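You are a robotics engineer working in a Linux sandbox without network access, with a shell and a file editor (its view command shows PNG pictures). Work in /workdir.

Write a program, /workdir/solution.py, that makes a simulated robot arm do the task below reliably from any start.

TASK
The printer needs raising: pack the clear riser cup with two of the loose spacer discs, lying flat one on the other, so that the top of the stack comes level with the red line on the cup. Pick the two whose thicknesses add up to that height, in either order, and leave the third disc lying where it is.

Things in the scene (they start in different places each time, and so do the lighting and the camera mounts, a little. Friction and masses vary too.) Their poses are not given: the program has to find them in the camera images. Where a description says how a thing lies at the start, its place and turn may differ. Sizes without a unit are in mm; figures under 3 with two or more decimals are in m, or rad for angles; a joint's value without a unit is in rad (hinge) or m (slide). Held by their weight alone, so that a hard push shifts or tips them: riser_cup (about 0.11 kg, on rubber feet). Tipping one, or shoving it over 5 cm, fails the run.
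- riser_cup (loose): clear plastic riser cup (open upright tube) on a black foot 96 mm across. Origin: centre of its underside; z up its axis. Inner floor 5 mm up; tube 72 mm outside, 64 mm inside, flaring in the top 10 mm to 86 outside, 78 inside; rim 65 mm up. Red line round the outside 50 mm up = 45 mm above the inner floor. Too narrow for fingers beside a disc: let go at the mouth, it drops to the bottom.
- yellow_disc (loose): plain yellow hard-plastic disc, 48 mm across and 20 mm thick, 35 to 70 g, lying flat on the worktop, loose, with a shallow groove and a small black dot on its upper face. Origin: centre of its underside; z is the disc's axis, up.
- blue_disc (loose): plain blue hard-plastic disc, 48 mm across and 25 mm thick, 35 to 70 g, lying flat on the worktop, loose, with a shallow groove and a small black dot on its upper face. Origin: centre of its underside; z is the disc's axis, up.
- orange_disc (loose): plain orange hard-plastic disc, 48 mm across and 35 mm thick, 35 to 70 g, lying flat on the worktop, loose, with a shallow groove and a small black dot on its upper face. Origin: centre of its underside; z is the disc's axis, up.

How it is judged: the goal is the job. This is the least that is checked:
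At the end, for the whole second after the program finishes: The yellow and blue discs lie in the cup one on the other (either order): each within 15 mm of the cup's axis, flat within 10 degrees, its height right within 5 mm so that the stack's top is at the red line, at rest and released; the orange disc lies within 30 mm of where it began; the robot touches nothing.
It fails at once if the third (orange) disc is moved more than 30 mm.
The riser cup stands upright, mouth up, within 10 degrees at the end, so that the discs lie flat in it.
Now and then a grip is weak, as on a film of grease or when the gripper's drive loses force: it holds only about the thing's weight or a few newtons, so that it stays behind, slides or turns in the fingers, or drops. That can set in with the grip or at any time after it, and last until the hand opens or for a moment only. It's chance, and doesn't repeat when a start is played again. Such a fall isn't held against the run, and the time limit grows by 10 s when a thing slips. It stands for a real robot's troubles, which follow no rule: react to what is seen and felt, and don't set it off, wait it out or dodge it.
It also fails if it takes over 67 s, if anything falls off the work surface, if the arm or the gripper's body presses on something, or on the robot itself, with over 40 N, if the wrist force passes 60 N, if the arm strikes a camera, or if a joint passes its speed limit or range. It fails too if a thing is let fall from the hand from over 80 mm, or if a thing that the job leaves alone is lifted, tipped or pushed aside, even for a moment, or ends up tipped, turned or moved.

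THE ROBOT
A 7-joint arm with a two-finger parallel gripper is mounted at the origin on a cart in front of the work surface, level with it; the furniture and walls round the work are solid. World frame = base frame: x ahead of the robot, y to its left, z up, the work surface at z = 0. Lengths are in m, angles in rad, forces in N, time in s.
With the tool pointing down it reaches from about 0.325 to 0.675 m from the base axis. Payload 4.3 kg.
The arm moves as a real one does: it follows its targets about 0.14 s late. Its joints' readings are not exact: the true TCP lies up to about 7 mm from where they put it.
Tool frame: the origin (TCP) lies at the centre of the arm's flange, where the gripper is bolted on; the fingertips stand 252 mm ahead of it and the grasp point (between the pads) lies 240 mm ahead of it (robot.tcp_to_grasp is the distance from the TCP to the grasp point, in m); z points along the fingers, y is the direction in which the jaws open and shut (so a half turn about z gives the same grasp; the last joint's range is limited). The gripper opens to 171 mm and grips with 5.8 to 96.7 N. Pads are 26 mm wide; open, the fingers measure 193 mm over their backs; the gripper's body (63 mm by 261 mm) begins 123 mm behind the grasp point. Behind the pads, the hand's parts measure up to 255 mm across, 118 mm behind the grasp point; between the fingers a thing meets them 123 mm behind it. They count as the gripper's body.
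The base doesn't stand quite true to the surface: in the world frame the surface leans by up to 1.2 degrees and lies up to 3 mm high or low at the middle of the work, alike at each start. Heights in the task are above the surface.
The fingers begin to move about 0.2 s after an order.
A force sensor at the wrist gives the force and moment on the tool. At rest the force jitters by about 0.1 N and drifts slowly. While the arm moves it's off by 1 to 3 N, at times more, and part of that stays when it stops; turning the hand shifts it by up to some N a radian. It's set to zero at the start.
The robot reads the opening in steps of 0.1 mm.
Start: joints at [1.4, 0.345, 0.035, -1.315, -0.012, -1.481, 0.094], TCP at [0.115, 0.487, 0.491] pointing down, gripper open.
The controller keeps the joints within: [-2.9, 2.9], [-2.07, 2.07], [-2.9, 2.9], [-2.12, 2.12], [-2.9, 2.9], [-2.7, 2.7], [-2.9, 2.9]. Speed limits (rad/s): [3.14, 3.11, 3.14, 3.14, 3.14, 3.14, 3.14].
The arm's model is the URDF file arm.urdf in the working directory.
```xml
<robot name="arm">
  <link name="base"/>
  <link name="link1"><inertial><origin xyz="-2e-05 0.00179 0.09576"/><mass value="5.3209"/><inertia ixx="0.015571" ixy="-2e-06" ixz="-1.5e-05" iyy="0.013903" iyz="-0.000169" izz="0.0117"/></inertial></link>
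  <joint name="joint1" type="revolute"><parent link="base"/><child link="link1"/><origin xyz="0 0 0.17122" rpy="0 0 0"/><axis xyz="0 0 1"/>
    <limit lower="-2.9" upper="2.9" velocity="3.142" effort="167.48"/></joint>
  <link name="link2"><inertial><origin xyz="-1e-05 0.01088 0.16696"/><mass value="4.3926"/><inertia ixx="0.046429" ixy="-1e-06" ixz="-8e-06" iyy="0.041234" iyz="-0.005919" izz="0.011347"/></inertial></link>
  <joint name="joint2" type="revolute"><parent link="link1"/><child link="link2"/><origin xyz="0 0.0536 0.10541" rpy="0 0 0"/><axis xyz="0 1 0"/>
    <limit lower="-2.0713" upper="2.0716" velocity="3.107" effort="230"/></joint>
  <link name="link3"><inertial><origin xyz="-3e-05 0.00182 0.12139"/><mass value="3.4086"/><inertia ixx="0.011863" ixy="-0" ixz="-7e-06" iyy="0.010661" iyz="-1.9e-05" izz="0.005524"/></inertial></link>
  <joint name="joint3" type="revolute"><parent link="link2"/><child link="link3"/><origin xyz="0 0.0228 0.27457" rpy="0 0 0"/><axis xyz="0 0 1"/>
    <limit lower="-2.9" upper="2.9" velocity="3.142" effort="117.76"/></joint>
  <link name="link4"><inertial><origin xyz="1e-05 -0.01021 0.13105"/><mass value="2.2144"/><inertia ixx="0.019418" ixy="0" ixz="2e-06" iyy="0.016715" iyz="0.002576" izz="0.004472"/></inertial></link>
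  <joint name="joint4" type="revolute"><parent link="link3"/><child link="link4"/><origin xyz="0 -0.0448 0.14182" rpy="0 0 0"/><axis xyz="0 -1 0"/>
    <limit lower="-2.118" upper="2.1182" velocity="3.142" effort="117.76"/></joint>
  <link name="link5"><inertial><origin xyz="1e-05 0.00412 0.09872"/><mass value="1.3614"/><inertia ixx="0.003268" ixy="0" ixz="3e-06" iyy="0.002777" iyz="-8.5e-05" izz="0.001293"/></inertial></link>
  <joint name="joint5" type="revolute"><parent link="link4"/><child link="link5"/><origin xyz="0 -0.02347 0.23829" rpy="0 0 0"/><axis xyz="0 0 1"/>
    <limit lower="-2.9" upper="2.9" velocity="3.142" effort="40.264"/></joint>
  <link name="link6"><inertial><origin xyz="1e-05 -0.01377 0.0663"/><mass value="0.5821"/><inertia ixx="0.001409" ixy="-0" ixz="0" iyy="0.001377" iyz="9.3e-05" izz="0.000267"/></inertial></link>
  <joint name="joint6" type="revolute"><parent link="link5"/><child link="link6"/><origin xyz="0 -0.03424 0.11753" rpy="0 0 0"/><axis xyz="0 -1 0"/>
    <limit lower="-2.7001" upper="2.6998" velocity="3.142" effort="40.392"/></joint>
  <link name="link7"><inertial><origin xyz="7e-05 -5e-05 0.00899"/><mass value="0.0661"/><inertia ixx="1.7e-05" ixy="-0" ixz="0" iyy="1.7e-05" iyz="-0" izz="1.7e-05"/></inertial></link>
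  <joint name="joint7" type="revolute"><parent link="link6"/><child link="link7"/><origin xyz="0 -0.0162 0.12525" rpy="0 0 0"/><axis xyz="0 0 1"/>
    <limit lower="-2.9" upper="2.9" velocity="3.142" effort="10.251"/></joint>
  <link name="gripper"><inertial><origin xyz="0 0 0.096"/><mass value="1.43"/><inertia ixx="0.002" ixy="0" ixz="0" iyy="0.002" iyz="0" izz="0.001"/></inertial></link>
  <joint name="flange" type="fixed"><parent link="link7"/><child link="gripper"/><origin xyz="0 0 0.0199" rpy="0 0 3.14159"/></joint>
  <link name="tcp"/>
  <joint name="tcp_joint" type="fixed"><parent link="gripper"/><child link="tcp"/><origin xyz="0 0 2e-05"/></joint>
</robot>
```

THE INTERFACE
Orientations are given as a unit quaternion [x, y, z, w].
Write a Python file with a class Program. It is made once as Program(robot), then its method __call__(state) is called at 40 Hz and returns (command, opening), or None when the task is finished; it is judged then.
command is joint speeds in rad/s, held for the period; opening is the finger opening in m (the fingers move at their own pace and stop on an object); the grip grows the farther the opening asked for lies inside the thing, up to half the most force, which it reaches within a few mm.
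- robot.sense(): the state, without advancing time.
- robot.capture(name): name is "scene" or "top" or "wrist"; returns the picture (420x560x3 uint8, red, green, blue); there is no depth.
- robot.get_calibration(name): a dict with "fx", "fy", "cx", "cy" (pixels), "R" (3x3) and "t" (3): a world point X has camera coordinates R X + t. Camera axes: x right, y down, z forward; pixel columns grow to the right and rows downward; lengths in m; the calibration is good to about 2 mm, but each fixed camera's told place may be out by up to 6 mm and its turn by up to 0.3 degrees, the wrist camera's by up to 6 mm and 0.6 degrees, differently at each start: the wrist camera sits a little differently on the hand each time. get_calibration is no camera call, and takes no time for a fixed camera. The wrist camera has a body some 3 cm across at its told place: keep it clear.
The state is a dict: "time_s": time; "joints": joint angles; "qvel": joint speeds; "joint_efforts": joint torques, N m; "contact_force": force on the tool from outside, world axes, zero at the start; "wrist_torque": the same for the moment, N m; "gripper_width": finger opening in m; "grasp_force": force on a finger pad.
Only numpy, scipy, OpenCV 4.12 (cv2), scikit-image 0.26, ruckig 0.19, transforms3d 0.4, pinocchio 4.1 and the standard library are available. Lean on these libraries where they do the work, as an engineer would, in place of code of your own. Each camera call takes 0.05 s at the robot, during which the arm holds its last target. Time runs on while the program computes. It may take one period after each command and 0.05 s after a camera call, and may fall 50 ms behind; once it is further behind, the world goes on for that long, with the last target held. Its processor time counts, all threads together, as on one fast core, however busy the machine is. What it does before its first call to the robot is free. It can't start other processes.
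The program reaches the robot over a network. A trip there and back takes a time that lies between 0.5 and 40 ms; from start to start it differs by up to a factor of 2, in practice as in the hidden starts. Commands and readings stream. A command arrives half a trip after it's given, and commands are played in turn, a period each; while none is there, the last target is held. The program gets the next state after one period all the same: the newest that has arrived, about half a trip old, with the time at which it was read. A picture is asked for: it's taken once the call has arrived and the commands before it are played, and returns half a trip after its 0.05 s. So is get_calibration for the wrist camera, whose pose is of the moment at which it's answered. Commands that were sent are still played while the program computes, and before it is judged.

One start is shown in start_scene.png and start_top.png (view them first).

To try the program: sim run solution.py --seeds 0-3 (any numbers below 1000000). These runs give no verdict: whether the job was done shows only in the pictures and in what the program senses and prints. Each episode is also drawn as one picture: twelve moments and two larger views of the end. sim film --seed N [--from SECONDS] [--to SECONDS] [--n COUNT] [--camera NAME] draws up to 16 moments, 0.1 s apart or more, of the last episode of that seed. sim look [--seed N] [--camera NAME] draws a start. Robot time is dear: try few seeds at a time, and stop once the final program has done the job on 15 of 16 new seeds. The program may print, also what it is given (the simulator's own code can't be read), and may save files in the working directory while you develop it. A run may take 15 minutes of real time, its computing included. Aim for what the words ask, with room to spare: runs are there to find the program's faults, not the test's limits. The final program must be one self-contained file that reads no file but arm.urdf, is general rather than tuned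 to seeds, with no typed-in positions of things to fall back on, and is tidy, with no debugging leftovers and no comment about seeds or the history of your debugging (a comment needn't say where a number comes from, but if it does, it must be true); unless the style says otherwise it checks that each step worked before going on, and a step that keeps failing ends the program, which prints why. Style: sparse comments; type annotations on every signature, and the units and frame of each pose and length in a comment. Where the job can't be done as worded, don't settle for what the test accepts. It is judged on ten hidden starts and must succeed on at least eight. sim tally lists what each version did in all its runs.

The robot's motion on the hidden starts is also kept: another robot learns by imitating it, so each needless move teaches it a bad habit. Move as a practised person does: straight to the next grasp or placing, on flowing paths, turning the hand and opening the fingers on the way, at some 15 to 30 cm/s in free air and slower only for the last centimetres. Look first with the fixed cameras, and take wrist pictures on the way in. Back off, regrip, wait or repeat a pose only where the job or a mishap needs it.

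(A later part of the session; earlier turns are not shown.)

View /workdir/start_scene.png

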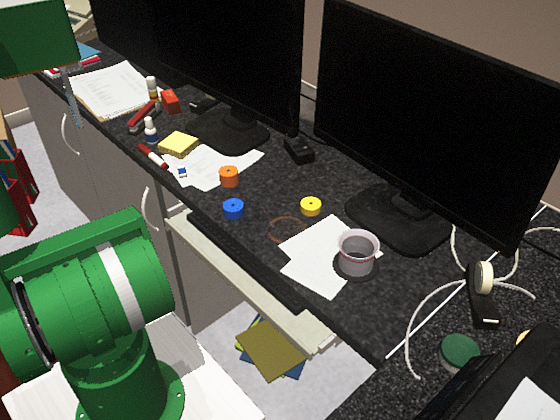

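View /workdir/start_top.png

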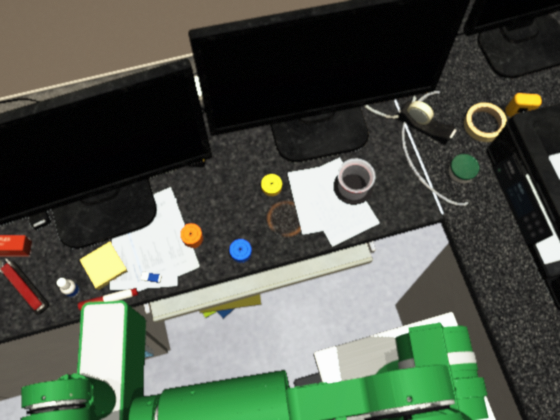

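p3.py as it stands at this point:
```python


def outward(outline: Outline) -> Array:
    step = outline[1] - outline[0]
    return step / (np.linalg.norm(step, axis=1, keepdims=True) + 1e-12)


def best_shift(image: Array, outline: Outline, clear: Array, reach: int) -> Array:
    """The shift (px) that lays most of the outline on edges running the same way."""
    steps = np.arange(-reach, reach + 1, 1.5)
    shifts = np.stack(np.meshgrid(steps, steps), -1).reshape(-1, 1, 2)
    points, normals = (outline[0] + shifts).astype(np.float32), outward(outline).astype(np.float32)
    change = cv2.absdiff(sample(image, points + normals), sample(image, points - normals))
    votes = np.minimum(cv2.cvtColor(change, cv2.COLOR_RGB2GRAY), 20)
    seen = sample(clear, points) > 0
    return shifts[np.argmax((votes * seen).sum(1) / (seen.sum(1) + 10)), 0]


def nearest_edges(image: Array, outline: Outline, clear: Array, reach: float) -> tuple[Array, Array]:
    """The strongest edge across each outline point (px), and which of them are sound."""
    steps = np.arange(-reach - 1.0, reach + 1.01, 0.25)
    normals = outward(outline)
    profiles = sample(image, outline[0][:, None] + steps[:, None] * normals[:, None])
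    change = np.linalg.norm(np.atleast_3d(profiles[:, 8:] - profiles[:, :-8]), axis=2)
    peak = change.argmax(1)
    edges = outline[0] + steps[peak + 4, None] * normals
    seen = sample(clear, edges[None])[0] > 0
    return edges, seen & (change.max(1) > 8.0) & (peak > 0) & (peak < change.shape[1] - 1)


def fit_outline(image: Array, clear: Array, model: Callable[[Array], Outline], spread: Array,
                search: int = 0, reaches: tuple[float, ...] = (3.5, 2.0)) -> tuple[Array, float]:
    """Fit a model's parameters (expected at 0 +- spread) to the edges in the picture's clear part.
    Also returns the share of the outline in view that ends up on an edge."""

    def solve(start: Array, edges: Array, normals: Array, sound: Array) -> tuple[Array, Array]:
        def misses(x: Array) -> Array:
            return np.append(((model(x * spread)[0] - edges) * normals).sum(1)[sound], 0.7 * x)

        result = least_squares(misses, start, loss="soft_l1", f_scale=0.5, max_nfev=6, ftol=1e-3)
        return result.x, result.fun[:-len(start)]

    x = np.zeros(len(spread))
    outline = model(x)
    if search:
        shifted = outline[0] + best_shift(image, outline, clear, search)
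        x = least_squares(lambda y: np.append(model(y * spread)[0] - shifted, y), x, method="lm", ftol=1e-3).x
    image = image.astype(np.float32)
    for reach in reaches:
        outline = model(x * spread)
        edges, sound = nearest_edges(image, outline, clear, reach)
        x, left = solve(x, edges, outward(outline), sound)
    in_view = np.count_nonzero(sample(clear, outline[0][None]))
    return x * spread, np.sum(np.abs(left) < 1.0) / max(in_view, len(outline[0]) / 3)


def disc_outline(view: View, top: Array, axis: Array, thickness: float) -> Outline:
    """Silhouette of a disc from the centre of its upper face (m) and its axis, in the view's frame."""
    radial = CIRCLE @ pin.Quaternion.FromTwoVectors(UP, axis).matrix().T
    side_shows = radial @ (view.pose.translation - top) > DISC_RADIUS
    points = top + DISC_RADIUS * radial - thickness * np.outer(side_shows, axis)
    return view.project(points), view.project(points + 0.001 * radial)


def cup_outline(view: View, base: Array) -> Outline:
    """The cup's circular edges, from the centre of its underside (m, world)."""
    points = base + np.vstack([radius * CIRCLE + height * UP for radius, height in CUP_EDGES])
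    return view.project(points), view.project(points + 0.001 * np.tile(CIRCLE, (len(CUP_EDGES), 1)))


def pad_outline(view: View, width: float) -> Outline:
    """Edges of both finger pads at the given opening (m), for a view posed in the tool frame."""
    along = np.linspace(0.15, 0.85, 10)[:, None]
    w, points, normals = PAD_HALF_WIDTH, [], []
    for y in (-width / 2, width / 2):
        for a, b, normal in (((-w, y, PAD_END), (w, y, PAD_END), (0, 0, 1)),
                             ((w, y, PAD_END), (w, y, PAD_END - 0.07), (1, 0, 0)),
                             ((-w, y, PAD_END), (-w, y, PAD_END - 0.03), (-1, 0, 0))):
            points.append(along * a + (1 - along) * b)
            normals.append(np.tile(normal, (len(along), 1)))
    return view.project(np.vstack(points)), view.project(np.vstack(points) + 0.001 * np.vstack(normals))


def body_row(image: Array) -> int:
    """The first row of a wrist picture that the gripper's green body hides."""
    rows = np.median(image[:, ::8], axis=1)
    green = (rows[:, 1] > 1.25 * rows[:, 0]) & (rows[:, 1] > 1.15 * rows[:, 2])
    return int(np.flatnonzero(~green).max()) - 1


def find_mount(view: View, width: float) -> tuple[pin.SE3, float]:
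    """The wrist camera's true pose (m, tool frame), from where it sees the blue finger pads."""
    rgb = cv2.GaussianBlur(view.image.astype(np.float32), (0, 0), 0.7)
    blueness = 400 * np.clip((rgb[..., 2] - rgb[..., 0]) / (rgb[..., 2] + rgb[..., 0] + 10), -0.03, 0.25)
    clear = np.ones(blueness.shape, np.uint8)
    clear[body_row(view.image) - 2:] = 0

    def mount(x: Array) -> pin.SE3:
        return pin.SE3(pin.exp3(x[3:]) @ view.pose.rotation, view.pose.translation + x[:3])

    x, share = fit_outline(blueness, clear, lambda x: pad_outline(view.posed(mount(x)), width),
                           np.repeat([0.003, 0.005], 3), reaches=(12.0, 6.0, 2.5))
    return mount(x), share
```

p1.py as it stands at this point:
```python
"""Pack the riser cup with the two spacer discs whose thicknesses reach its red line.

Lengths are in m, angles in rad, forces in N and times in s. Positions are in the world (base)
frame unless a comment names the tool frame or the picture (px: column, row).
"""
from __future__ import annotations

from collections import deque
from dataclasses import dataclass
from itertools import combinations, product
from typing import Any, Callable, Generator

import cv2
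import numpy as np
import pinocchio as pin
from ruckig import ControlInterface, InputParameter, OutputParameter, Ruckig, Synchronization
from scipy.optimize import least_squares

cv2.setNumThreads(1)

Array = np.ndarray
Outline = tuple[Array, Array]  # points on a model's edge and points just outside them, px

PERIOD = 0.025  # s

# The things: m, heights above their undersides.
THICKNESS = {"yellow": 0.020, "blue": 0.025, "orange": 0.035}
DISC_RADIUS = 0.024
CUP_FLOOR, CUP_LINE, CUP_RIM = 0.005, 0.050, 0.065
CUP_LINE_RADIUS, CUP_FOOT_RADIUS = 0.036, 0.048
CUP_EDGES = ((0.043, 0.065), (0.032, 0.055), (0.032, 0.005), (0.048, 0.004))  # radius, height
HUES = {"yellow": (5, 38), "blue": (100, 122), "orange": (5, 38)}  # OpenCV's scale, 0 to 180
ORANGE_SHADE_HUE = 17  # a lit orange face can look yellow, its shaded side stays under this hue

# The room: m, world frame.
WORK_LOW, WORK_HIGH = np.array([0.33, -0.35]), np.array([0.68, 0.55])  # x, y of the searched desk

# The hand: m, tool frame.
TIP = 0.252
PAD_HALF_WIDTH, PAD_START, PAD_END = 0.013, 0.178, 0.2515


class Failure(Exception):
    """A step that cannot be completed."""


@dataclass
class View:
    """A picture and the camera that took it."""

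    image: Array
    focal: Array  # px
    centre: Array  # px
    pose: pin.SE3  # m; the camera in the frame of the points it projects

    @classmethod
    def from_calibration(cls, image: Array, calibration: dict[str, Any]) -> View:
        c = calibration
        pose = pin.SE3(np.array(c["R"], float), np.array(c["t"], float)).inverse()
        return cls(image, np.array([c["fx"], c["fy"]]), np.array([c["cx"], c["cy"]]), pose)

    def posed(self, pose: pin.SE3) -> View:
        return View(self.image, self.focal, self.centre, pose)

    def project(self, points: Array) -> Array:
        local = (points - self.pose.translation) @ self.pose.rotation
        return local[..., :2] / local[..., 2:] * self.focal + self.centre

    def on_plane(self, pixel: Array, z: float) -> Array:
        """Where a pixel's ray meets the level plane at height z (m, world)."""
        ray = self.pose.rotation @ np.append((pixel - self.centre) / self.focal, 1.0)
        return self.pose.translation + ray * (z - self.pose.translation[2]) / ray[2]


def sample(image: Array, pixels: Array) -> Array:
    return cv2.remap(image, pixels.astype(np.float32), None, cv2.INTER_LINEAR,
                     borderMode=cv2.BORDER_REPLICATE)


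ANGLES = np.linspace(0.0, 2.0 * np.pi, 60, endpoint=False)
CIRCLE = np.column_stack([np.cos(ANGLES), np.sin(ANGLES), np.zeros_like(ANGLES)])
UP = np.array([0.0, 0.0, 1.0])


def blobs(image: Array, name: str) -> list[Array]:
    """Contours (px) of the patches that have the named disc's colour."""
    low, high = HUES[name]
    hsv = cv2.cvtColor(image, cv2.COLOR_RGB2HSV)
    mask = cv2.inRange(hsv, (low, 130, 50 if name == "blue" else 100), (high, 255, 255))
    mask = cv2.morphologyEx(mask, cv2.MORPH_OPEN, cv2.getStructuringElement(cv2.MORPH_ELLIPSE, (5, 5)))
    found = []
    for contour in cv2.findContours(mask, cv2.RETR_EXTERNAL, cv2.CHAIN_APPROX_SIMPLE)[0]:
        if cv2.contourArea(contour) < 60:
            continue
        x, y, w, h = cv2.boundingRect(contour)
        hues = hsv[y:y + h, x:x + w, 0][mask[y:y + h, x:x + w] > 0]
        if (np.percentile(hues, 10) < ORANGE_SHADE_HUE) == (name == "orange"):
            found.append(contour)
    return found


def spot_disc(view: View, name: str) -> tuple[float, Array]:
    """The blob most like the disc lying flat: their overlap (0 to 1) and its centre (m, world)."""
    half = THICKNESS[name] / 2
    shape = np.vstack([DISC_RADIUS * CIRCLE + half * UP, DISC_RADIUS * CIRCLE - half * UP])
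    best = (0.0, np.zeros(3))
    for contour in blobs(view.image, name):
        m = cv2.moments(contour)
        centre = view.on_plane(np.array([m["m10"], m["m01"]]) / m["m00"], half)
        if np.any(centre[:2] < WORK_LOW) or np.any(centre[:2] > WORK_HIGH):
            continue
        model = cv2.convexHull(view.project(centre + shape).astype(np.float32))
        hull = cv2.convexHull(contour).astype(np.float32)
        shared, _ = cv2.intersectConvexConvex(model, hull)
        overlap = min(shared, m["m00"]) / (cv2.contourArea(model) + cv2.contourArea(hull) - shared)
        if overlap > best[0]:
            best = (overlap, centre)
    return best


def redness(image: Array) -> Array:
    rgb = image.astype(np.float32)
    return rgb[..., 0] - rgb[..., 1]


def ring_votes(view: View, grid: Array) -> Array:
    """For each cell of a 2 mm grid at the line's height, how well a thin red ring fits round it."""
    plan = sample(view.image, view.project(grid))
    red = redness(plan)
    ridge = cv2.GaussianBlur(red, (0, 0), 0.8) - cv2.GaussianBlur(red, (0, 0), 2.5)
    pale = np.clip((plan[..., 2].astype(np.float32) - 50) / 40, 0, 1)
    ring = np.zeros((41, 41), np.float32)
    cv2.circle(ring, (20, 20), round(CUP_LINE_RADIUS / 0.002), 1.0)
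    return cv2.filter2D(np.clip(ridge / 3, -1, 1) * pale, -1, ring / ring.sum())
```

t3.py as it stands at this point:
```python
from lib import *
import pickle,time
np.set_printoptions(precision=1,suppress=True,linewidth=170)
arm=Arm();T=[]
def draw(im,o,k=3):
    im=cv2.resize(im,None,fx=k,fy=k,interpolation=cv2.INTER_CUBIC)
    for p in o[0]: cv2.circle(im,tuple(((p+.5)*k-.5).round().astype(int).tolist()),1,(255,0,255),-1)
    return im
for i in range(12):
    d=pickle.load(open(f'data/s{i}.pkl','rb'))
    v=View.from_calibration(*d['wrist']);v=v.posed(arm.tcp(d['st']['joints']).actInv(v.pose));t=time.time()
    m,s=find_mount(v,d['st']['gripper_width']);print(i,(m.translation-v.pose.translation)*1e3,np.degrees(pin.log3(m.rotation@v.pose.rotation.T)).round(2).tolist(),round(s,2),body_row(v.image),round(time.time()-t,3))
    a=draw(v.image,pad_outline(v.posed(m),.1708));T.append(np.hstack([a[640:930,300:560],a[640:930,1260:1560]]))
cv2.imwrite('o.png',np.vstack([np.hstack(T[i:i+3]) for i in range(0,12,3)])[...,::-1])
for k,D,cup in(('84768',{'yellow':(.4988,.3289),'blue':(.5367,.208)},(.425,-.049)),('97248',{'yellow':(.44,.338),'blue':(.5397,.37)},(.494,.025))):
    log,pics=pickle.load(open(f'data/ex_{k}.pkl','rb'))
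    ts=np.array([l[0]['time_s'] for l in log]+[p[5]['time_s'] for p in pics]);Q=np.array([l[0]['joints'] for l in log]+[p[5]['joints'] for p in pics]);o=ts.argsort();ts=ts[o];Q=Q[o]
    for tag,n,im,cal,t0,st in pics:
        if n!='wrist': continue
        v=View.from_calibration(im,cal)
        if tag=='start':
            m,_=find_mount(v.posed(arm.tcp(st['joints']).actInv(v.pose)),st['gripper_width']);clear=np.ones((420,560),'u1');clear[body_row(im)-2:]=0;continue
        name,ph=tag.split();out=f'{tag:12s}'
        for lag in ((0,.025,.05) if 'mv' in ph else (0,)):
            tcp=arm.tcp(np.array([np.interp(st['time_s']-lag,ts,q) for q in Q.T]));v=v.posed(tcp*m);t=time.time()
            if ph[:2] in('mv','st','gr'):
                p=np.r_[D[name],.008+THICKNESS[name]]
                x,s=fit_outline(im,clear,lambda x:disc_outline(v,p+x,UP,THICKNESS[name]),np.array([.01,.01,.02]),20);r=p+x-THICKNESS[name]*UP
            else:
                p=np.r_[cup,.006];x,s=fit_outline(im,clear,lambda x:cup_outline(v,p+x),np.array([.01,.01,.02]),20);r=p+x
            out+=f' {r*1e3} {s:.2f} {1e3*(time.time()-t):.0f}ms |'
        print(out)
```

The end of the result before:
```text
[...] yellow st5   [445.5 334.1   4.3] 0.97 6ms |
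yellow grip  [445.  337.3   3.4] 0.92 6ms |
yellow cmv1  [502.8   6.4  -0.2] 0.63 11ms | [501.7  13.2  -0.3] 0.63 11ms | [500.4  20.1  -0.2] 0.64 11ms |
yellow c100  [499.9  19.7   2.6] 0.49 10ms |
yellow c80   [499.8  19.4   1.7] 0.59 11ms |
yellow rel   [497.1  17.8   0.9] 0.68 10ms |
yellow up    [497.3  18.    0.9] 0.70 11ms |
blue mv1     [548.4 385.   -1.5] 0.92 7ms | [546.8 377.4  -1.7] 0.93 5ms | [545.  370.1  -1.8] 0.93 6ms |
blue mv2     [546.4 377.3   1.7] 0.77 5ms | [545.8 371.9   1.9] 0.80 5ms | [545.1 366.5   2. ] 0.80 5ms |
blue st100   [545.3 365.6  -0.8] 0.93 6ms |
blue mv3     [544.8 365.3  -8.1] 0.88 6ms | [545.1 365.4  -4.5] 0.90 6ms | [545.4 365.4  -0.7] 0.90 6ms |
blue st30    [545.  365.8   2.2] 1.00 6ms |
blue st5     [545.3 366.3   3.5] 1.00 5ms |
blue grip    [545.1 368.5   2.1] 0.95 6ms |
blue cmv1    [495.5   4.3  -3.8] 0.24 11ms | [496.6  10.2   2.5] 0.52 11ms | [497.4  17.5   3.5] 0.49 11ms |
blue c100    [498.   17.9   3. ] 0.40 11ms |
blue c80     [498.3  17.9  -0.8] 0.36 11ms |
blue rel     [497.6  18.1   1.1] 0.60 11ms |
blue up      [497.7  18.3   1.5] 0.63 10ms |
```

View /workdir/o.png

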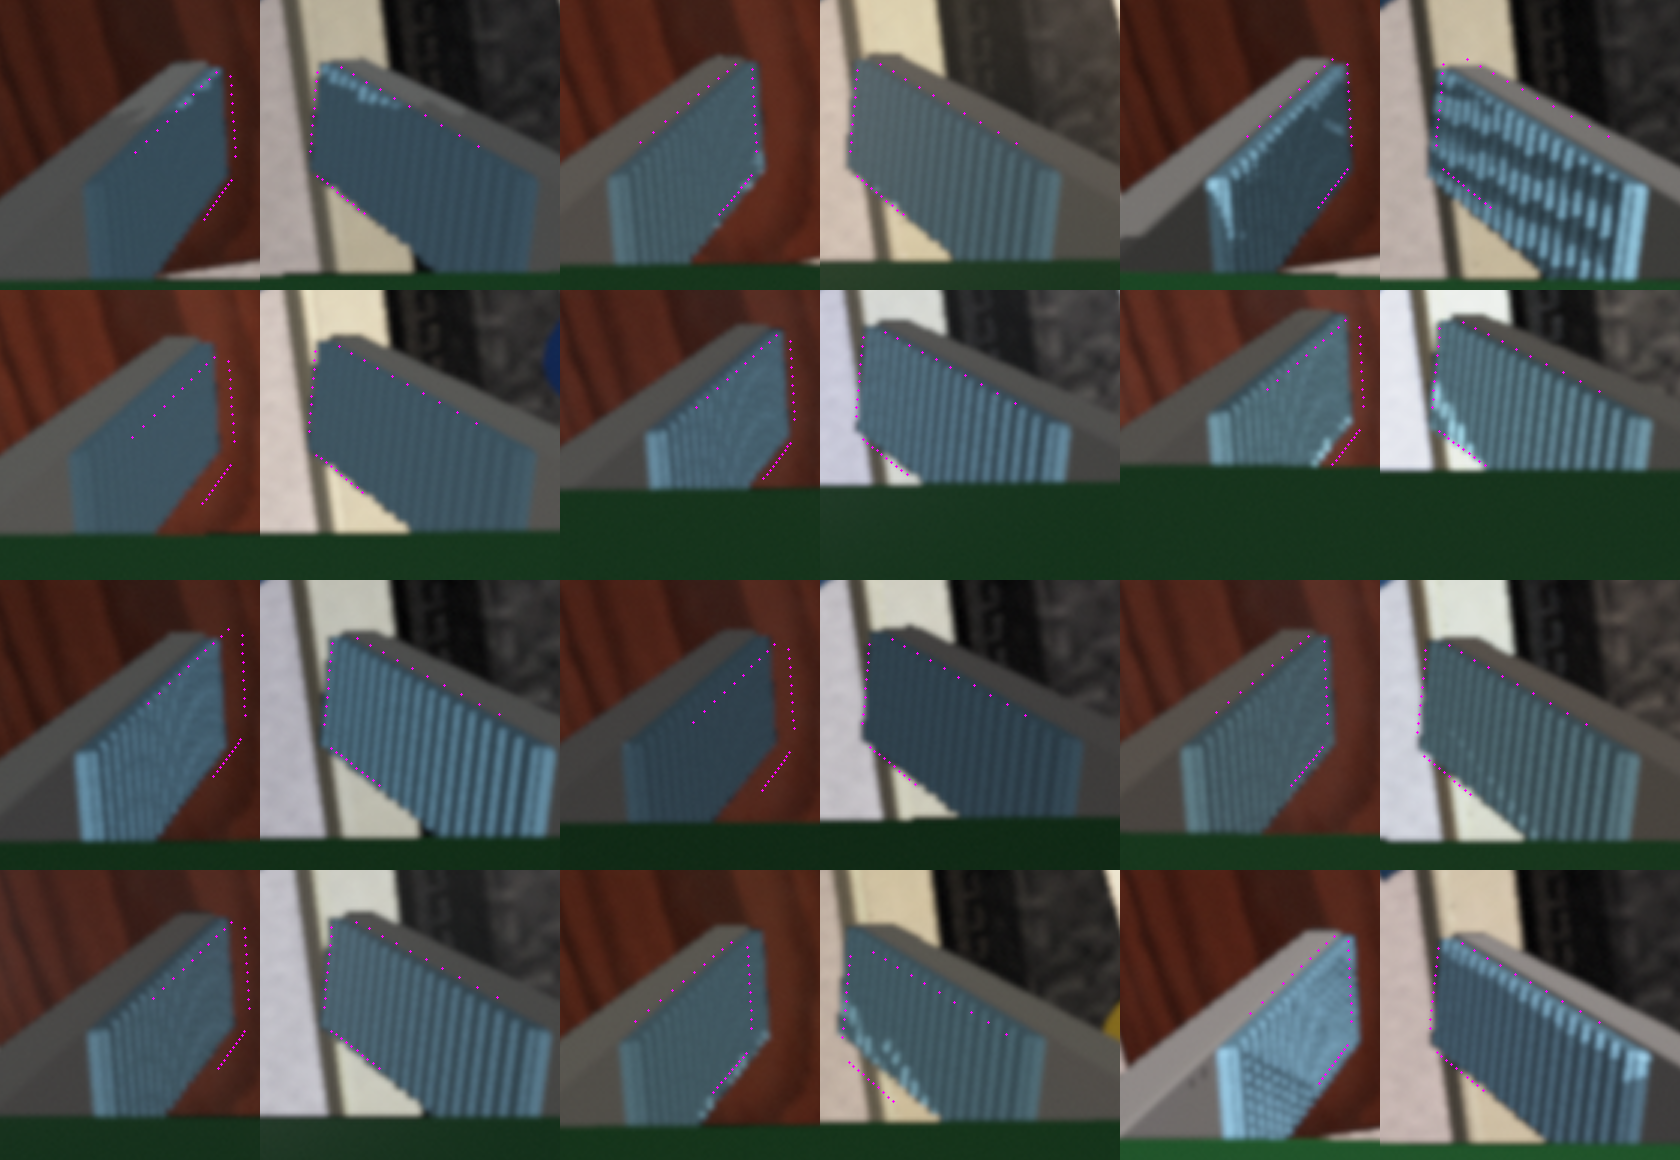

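```bash
cd /workdir; python - <<'E'
s=open('p3.py').read()
a=s.index('\n    def solve(');b=s.index('def disc_outline')
s=s[:a]+'''    x = np.zeros(len(spread))
    outline = model(x)
    if search:
        x = solve_outline(model, spread, x, outline[0] + best_shift(image, outline, clear, search), slice(None))[0]
    image = image.astype(np.float32)
    for reach in reaches:
        outline = model(x)
        x, misses = solve_outline(model, spread, x, *nearest_edges(image, outline, clear, reach))
    in_view = np.count_nonzero(sample(clear, outline[0][None]))
    return x, np.sum(np.abs(misses) < 1.0) / max(in_view, len(outline[0]) / 3)


'''+s[b:]
s=s.replace('def fit_outline(','''def solve_outline(model: Callable[[Array], Outline], spread: Array, x: Array, edges: Array,
                  sound: Array | slice) -> tuple[Array, Array]:
    """One robust Gauss-Newton step from x towards the edges: the parameters and the misses (px)."""
    normals = outward(model(x))

    def across(y: Array) -> Array:
        return ((model(y)[0] - edges) * normals).sum(1)

    slopes = (approx_fprime(x, across, 1e-3 * spread) * spread)[sound]
    wanted = slopes @ (x / spread) - across(x)[sound]
    weights = np.ones(len(wanted))
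    for scale in (4.0, 2.0, 1.0, 0.7, 0.7, 0.7):  # px
        scaled = np.linalg.solve(slopes.T * weights @ slopes + np.eye(len(x)), slopes.T * weights @ wanted)
        misses = slopes @ scaled - wanted
        weights = 1.0 / (1.0 + (misses / scale) ** 2)
    return scaled * spread, misses


def fit_outline(''')
open('p3.py','w').write(s)
E
sed -i 's/import least_squares/import approx_fprime/' p1.py; cat p1.py p2.py p3.py > lib.py; sed -i 's/((0,.025,.05) if/((.05,) if/' t3.py; OMP_NUM_THREADS=1 python t3.py
```

View /workdir/o.png

```text
0 [ 3.7  0.1 -1.2] [-0.04, 0.05, -0.0] 0.43 304 0.014
1 [2.6 1.1 1.3] [0.02, 0.12, -0.19] 0.12 300 0.013
2 [2.1 0.1 1.2] [-0.05, 0.16, 0.07] 0.52 303 0.009
3 [ 1.4 -0.1 -2.3] [-0.03, -0.03, -0.04] 0.48 293 0.013
4 [-2.   2.9 -1.8] [-0.07, -0.09, -0.2] 0.86 277 0.008
5 [-4.2  1.   1.2] [-0.01, -0.16, -0.1] 0.71 271 0.009
6 [ 1.2 -1.9 -0.5] [0.1, -0.01, -0.17] 0.5 298 0.008
7 [ 1.5  1.5 -1.8] [-0.09, 0.03, -0.03] 0.37 292 0.008
8 [-0.3  0.7 -0.4] [-0.03, -0.02, -0.0] 0.03 297 0.007
9 [ 0.9 -2.4 -1.1] [0.1, -0.15, -0.04] 0.45 293 0.007
10 [0. 0. 0.] [-0.0, 0.0, 0.0] 0.0 296 0.009
11 [1.5 1.2 1.2] [0.18, 0.15, -0.54] 0.43 301 0.007
yellow mv1   [495.  335.5   8.2] 0.93 3ms |
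yellow mv2   [495.5 334.6  11.6] 1.00 3ms |
yellow st100 [495.6 333.9   8.3] 1.00 3ms |
yellow mv3   [495.4 333.7   8.6] 0.97 3ms |
yellow st30  [494.8 332.7   7. ] 0.87 3ms |
yellow st5   [495.1 332.8   8.2] 0.82 3ms |
yellow grip  [494.1 329.3   5.6] 0.77 3ms |
yellow cmv1  [427.  -50.7   2.9] 0.42 8ms |
yellow c100  [427.5 -49.3   3.4] 0.47 7ms |
yellow c80   [427.3 -49.4   3.7] 0.47 8ms |
yellow rel   [425.1 -49.2   4.8] 0.60 8ms |
yellow up    [425.2 -49.    3.8] 0.66 7ms |
blue mv1     [536.  213.6   8.6] 0.93 3ms |
blue mv2     [535.3 213.7   7.9] 0.83 3ms |
blue st100   [534.9 213.4   7.4] 1.00 3ms |
blue mv3     [534.9 213.2   7.8] 1.00 3ms |
blue st30    [534.4 212.3   7.3] 1.00 3ms |
blue st5     [534.8 212.5   8.4] 1.00 3ms |
blue grip    [534.7 208.7   7.1] 0.97 3ms |
blue cmv1    [425.  -47.4   0.7] 0.57 8ms |
blue c100    [425.2 -46.4   8. ] 0.41 8ms |
blue c80     [425.9 -46.3   4.9] 0.58 7ms |
blue rel     [425.5 -46.6   5. ] 0.51 7ms |
blue up      [425.7 -46.5   4.3] 0.52 7ms |
yellow mv1   [443.8 341.5   3. ] 0.85 3ms |
yellow mv2   [445.2 341.8   7.1] 0.97 3ms |
yellow st100 [446.1 341.    7.1] 0.97 3ms |
yellow mv3   [445.9 340.9   5.8] 0.95 3ms |
yellow st30  [445.4 340.1   4.7] 0.95 3ms |
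yellow st5   [446.  340.5   5.7] 0.98 3ms |
yellow grip  [445.4 343.6   4.7] 0.92 3ms |
yellow cmv1  [500.7  26.4   0.7] 0.62 8ms |
yellow c100  [500.2  26.2   6.1] 0.49 8ms |
yellow c80   [500.2  25.9   2.8] 0.58 8ms |
yellow rel   [497.6  24.2   2.3] 0.64 7ms |
yellow up    [497.8  24.5   2.2] 0.70 8ms |
blue mv1     [545.9 376.7  -0.4] 0.93 3ms |
blue mv2     [545.5 373.    3.3] 0.78 3ms |
blue st100   [545.6 372.2   0.5] 0.92 3ms |
blue mv3     [545.7 371.9   0.5] 0.93 3ms |
blue st30    [545.3 372.2   3.4] 1.00 3ms |
blue st5     [545.5 372.6   4.8] 1.00 3ms |
blue grip    [545.3 374.8   3.4] 0.95 3ms |
blue cmv1    [497.6  23.4   3.3] 0.52 7ms |
blue c100    [498.1  25.    2.7] 0.40 8ms |
blue c80     [499.4  23.9  -3.1] 0.36 7ms |
blue rel     [497.8  24.5   2.6] 0.59 7ms |
blue up      [498.   24.7   2.7] 0.61 8ms |
```

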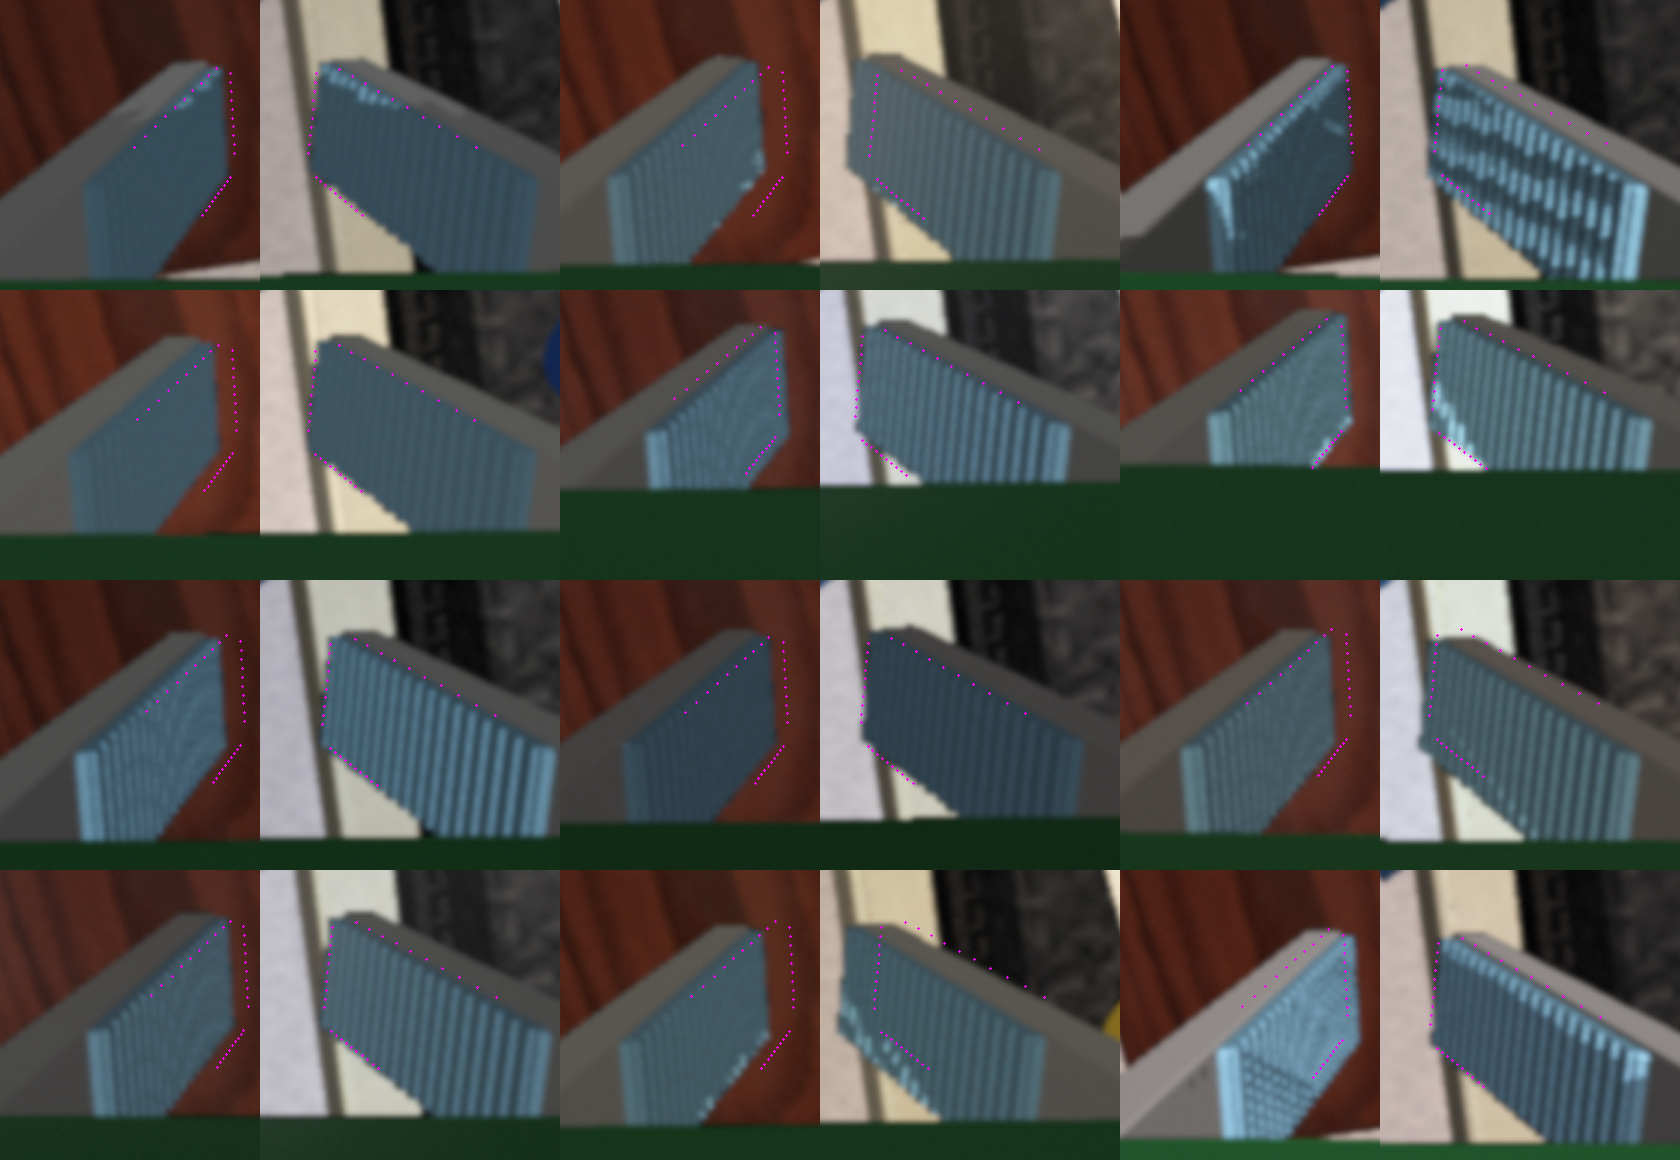

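```bash
cd /workdir; python - <<'E'
s=open('p3.py').read()
s=s.replace('''def outward(outline: Outline) -> Array:
    step = outline[1] - outline[0]
''','''def normals_of(outline: Outline) -> Array:
    step = (outline[1] - outline[0])[:, ::-1] * (1, -1)
''').replace('outward(','normals_of(')
s=s.replace('points + 0.001 * radial)','points + 0.001 * np.cross(axis, radial))')
s=s.replace('np.tile(CIRCLE, (len(CUP_EDGES), 1))','np.cross(UP, points - base)')
a=s.index('    along = np.linspace');b=s.index('def body_row')
s=s[:a]+'''    w, z = PAD_HALF_WIDTH, PAD_END
    ends = np.array([edge for y in (-width / 2, width / 2) for edge in (
        ((-w, y, z), (w, y, z)), ((w, y, z), (w, y, z - 0.07)), ((-w, y, z), (-w, y, z - 0.03)))])
    points = view.project(np.linspace(ends[:, 0], ends[:, 1], 14))
    return points[2:-2].reshape(-1, 2), points[3:-1].reshape(-1, 2)


'''+s[b:]
s=s.replace("reaches=(12.0, 6.0, 2.5)","reaches=(14.0, 8.0, 4.0, 2.5)")
open('p3.py','w').write(s)
s=open('p1.py').read().replace("points just outside them","points a little further along it");open('p1.py','w').write(s)
E
cat p1.py p2.py p3.py > lib.py; OMP_NUM_THREADS=1 python t3.py
```

View /workdir/o.png

```text
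0 [2.8 1.2 3. ] [-0.11, 0.03, 0.22] 0.9 304 0.015
1 [1.9 5.8 3. ] [-0.16, 0.04, 0.0] 0.93 300 0.012
2 [3.3 1.7 0.7] [0.2, 0.1, -0.32] 1.0 303 0.008
3 [-0.2  2.5  4.3] [-0.07, -0.09, 0.01] 0.85 293 0.012
4 [-1.4  2.1 -2.5] [-0.12, -0.08, 0.18] 0.93 277 0.007
5 [-4.1  1.2 -0.3] [0.13, -0.18, -0.25] 0.98 271 0.008
6 [0.1 1.1 5.6] [0.0, 0.06, 0.14] 0.95 298 0.007
7 [0.  3.4 3.7] [-0.1, -0.01, 0.08] 0.92 292 0.007
8 [1.2 4.  3.3] [0.12, -0.01, -0.34] 1.0 297 0.01
9 [-0.4  0.2  3.2] [0.11, -0.11, -0.06] 0.95 293 0.008
10 [ 2.8  5.6 -1. ] [-0.22, -0.01, 0.05] 0.92 296 0.008
11 [ 3.5  0.3 -1.2] [0.23, 0.13, -0.21] 0.93 301 0.007
yellow mv1   [494.8 333.6   4.1] 0.92 4ms |
yellow mv2   [495.2 333.2   7.5] 1.00 4ms |
yellow st100 [495.3 332.7   4.5] 1.00 4ms |
yellow mv3   [495.  332.6   3.8] 1.00 3ms |
yellow st30  [494.4 331.6   2.9] 0.87 4ms |
yellow st5   [494.8 331.7   4.2] 0.82 4ms |
yellow grip  [494.2 328.3   2.8] 0.80 4ms |
yellow cmv1  [426.3 -51.3  -0.5] 0.41 8ms |
yellow c100  [427.  -50.5  -0.9] 0.48 8ms |
yellow c80   [409.3 -55.2   9.3] 0.30 8ms |
yellow rel   [424.7 -50.3   0.8] 0.61 8ms |
yellow up    [424.8 -50.1  -0.4] 0.65 8ms |
blue mv1     [536.5 212.2   4.4] 0.93 3ms |
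blue mv2     [535.6 212.4   3.7] 0.83 3ms |
blue st100   [535.1 212.3   3.1] 1.00 3ms |
blue mv3     [535.2 212.1   3.6] 1.00 3ms |
blue st30    [534.7 211.2   2.7] 1.00 3ms |
blue st5     [535.1 211.3   4. ] 1.00 4ms |
blue grip    [534.9 207.6   2.8] 0.97 3ms |
blue cmv1    [424.1 -48.3  -3.7] 0.56 8ms |
blue c100    [424.1 -47.    8.2] 0.39 8ms |
blue c80     [425.1 -47.1   0.5] 0.59 7ms |
blue rel     [424.7 -47.3   0.8] 0.54 8ms |
blue up      [425.  -47.2   0.7] 0.51 7ms |
yellow mv1   [445.6 335.8   1.6] 0.83 3ms |
yellow mv2   [445.1 336.2   5.9] 0.97 3ms |
yellow st100 [445.3 335.7   5.6] 0.98 3ms |
yellow mv3   [445.1 335.6   4.3] 0.97 3ms |
yellow st30  [444.6 335.    3.1] 0.95 3ms |
yellow st5   [445.2 335.4   3.8] 0.95 3ms |
yellow grip  [444.6 338.5   3.1] 0.93 3ms |
yellow cmv1  [499.5  21.1  -0.7] 0.64 7ms |
yellow c100  [499.7  20.7   0.8] 0.54 8ms |
yellow c80   [499.4  20.7   1.1] 0.60 8ms |
yellow rel   [496.8  19.1   0.7] 0.67 8ms |
yellow up    [496.9  19.2   0.3] 0.70 8ms |
blue mv1     [545.9 371.3  -2.4] 0.93 3ms |
blue mv2     [545.1 367.7   1.6] 0.78 3ms |
blue st100   [545.  366.9  -1.1] 0.88 3ms |
blue mv3     [545.1 366.7  -1. ] 0.92 3ms |
blue st30    [544.8 367.1   1.7] 1.00 3ms |
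blue st5     [545.  367.5   3. ] 1.00 3ms |
blue grip    [544.8 369.7   1.5] 0.97 3ms |
blue cmv1    [496.5  18.8   3.3] 0.51 8ms |
blue c100    [497.7  19.3   1.5] 0.42 8ms |
blue c80     [498.4  19.   -3. ] 0.36 8ms |
blue rel     [497.3  19.3   0.8] 0.61 8ms |
blue up      [497.4  19.5   1.1] 0.63 8ms |
```

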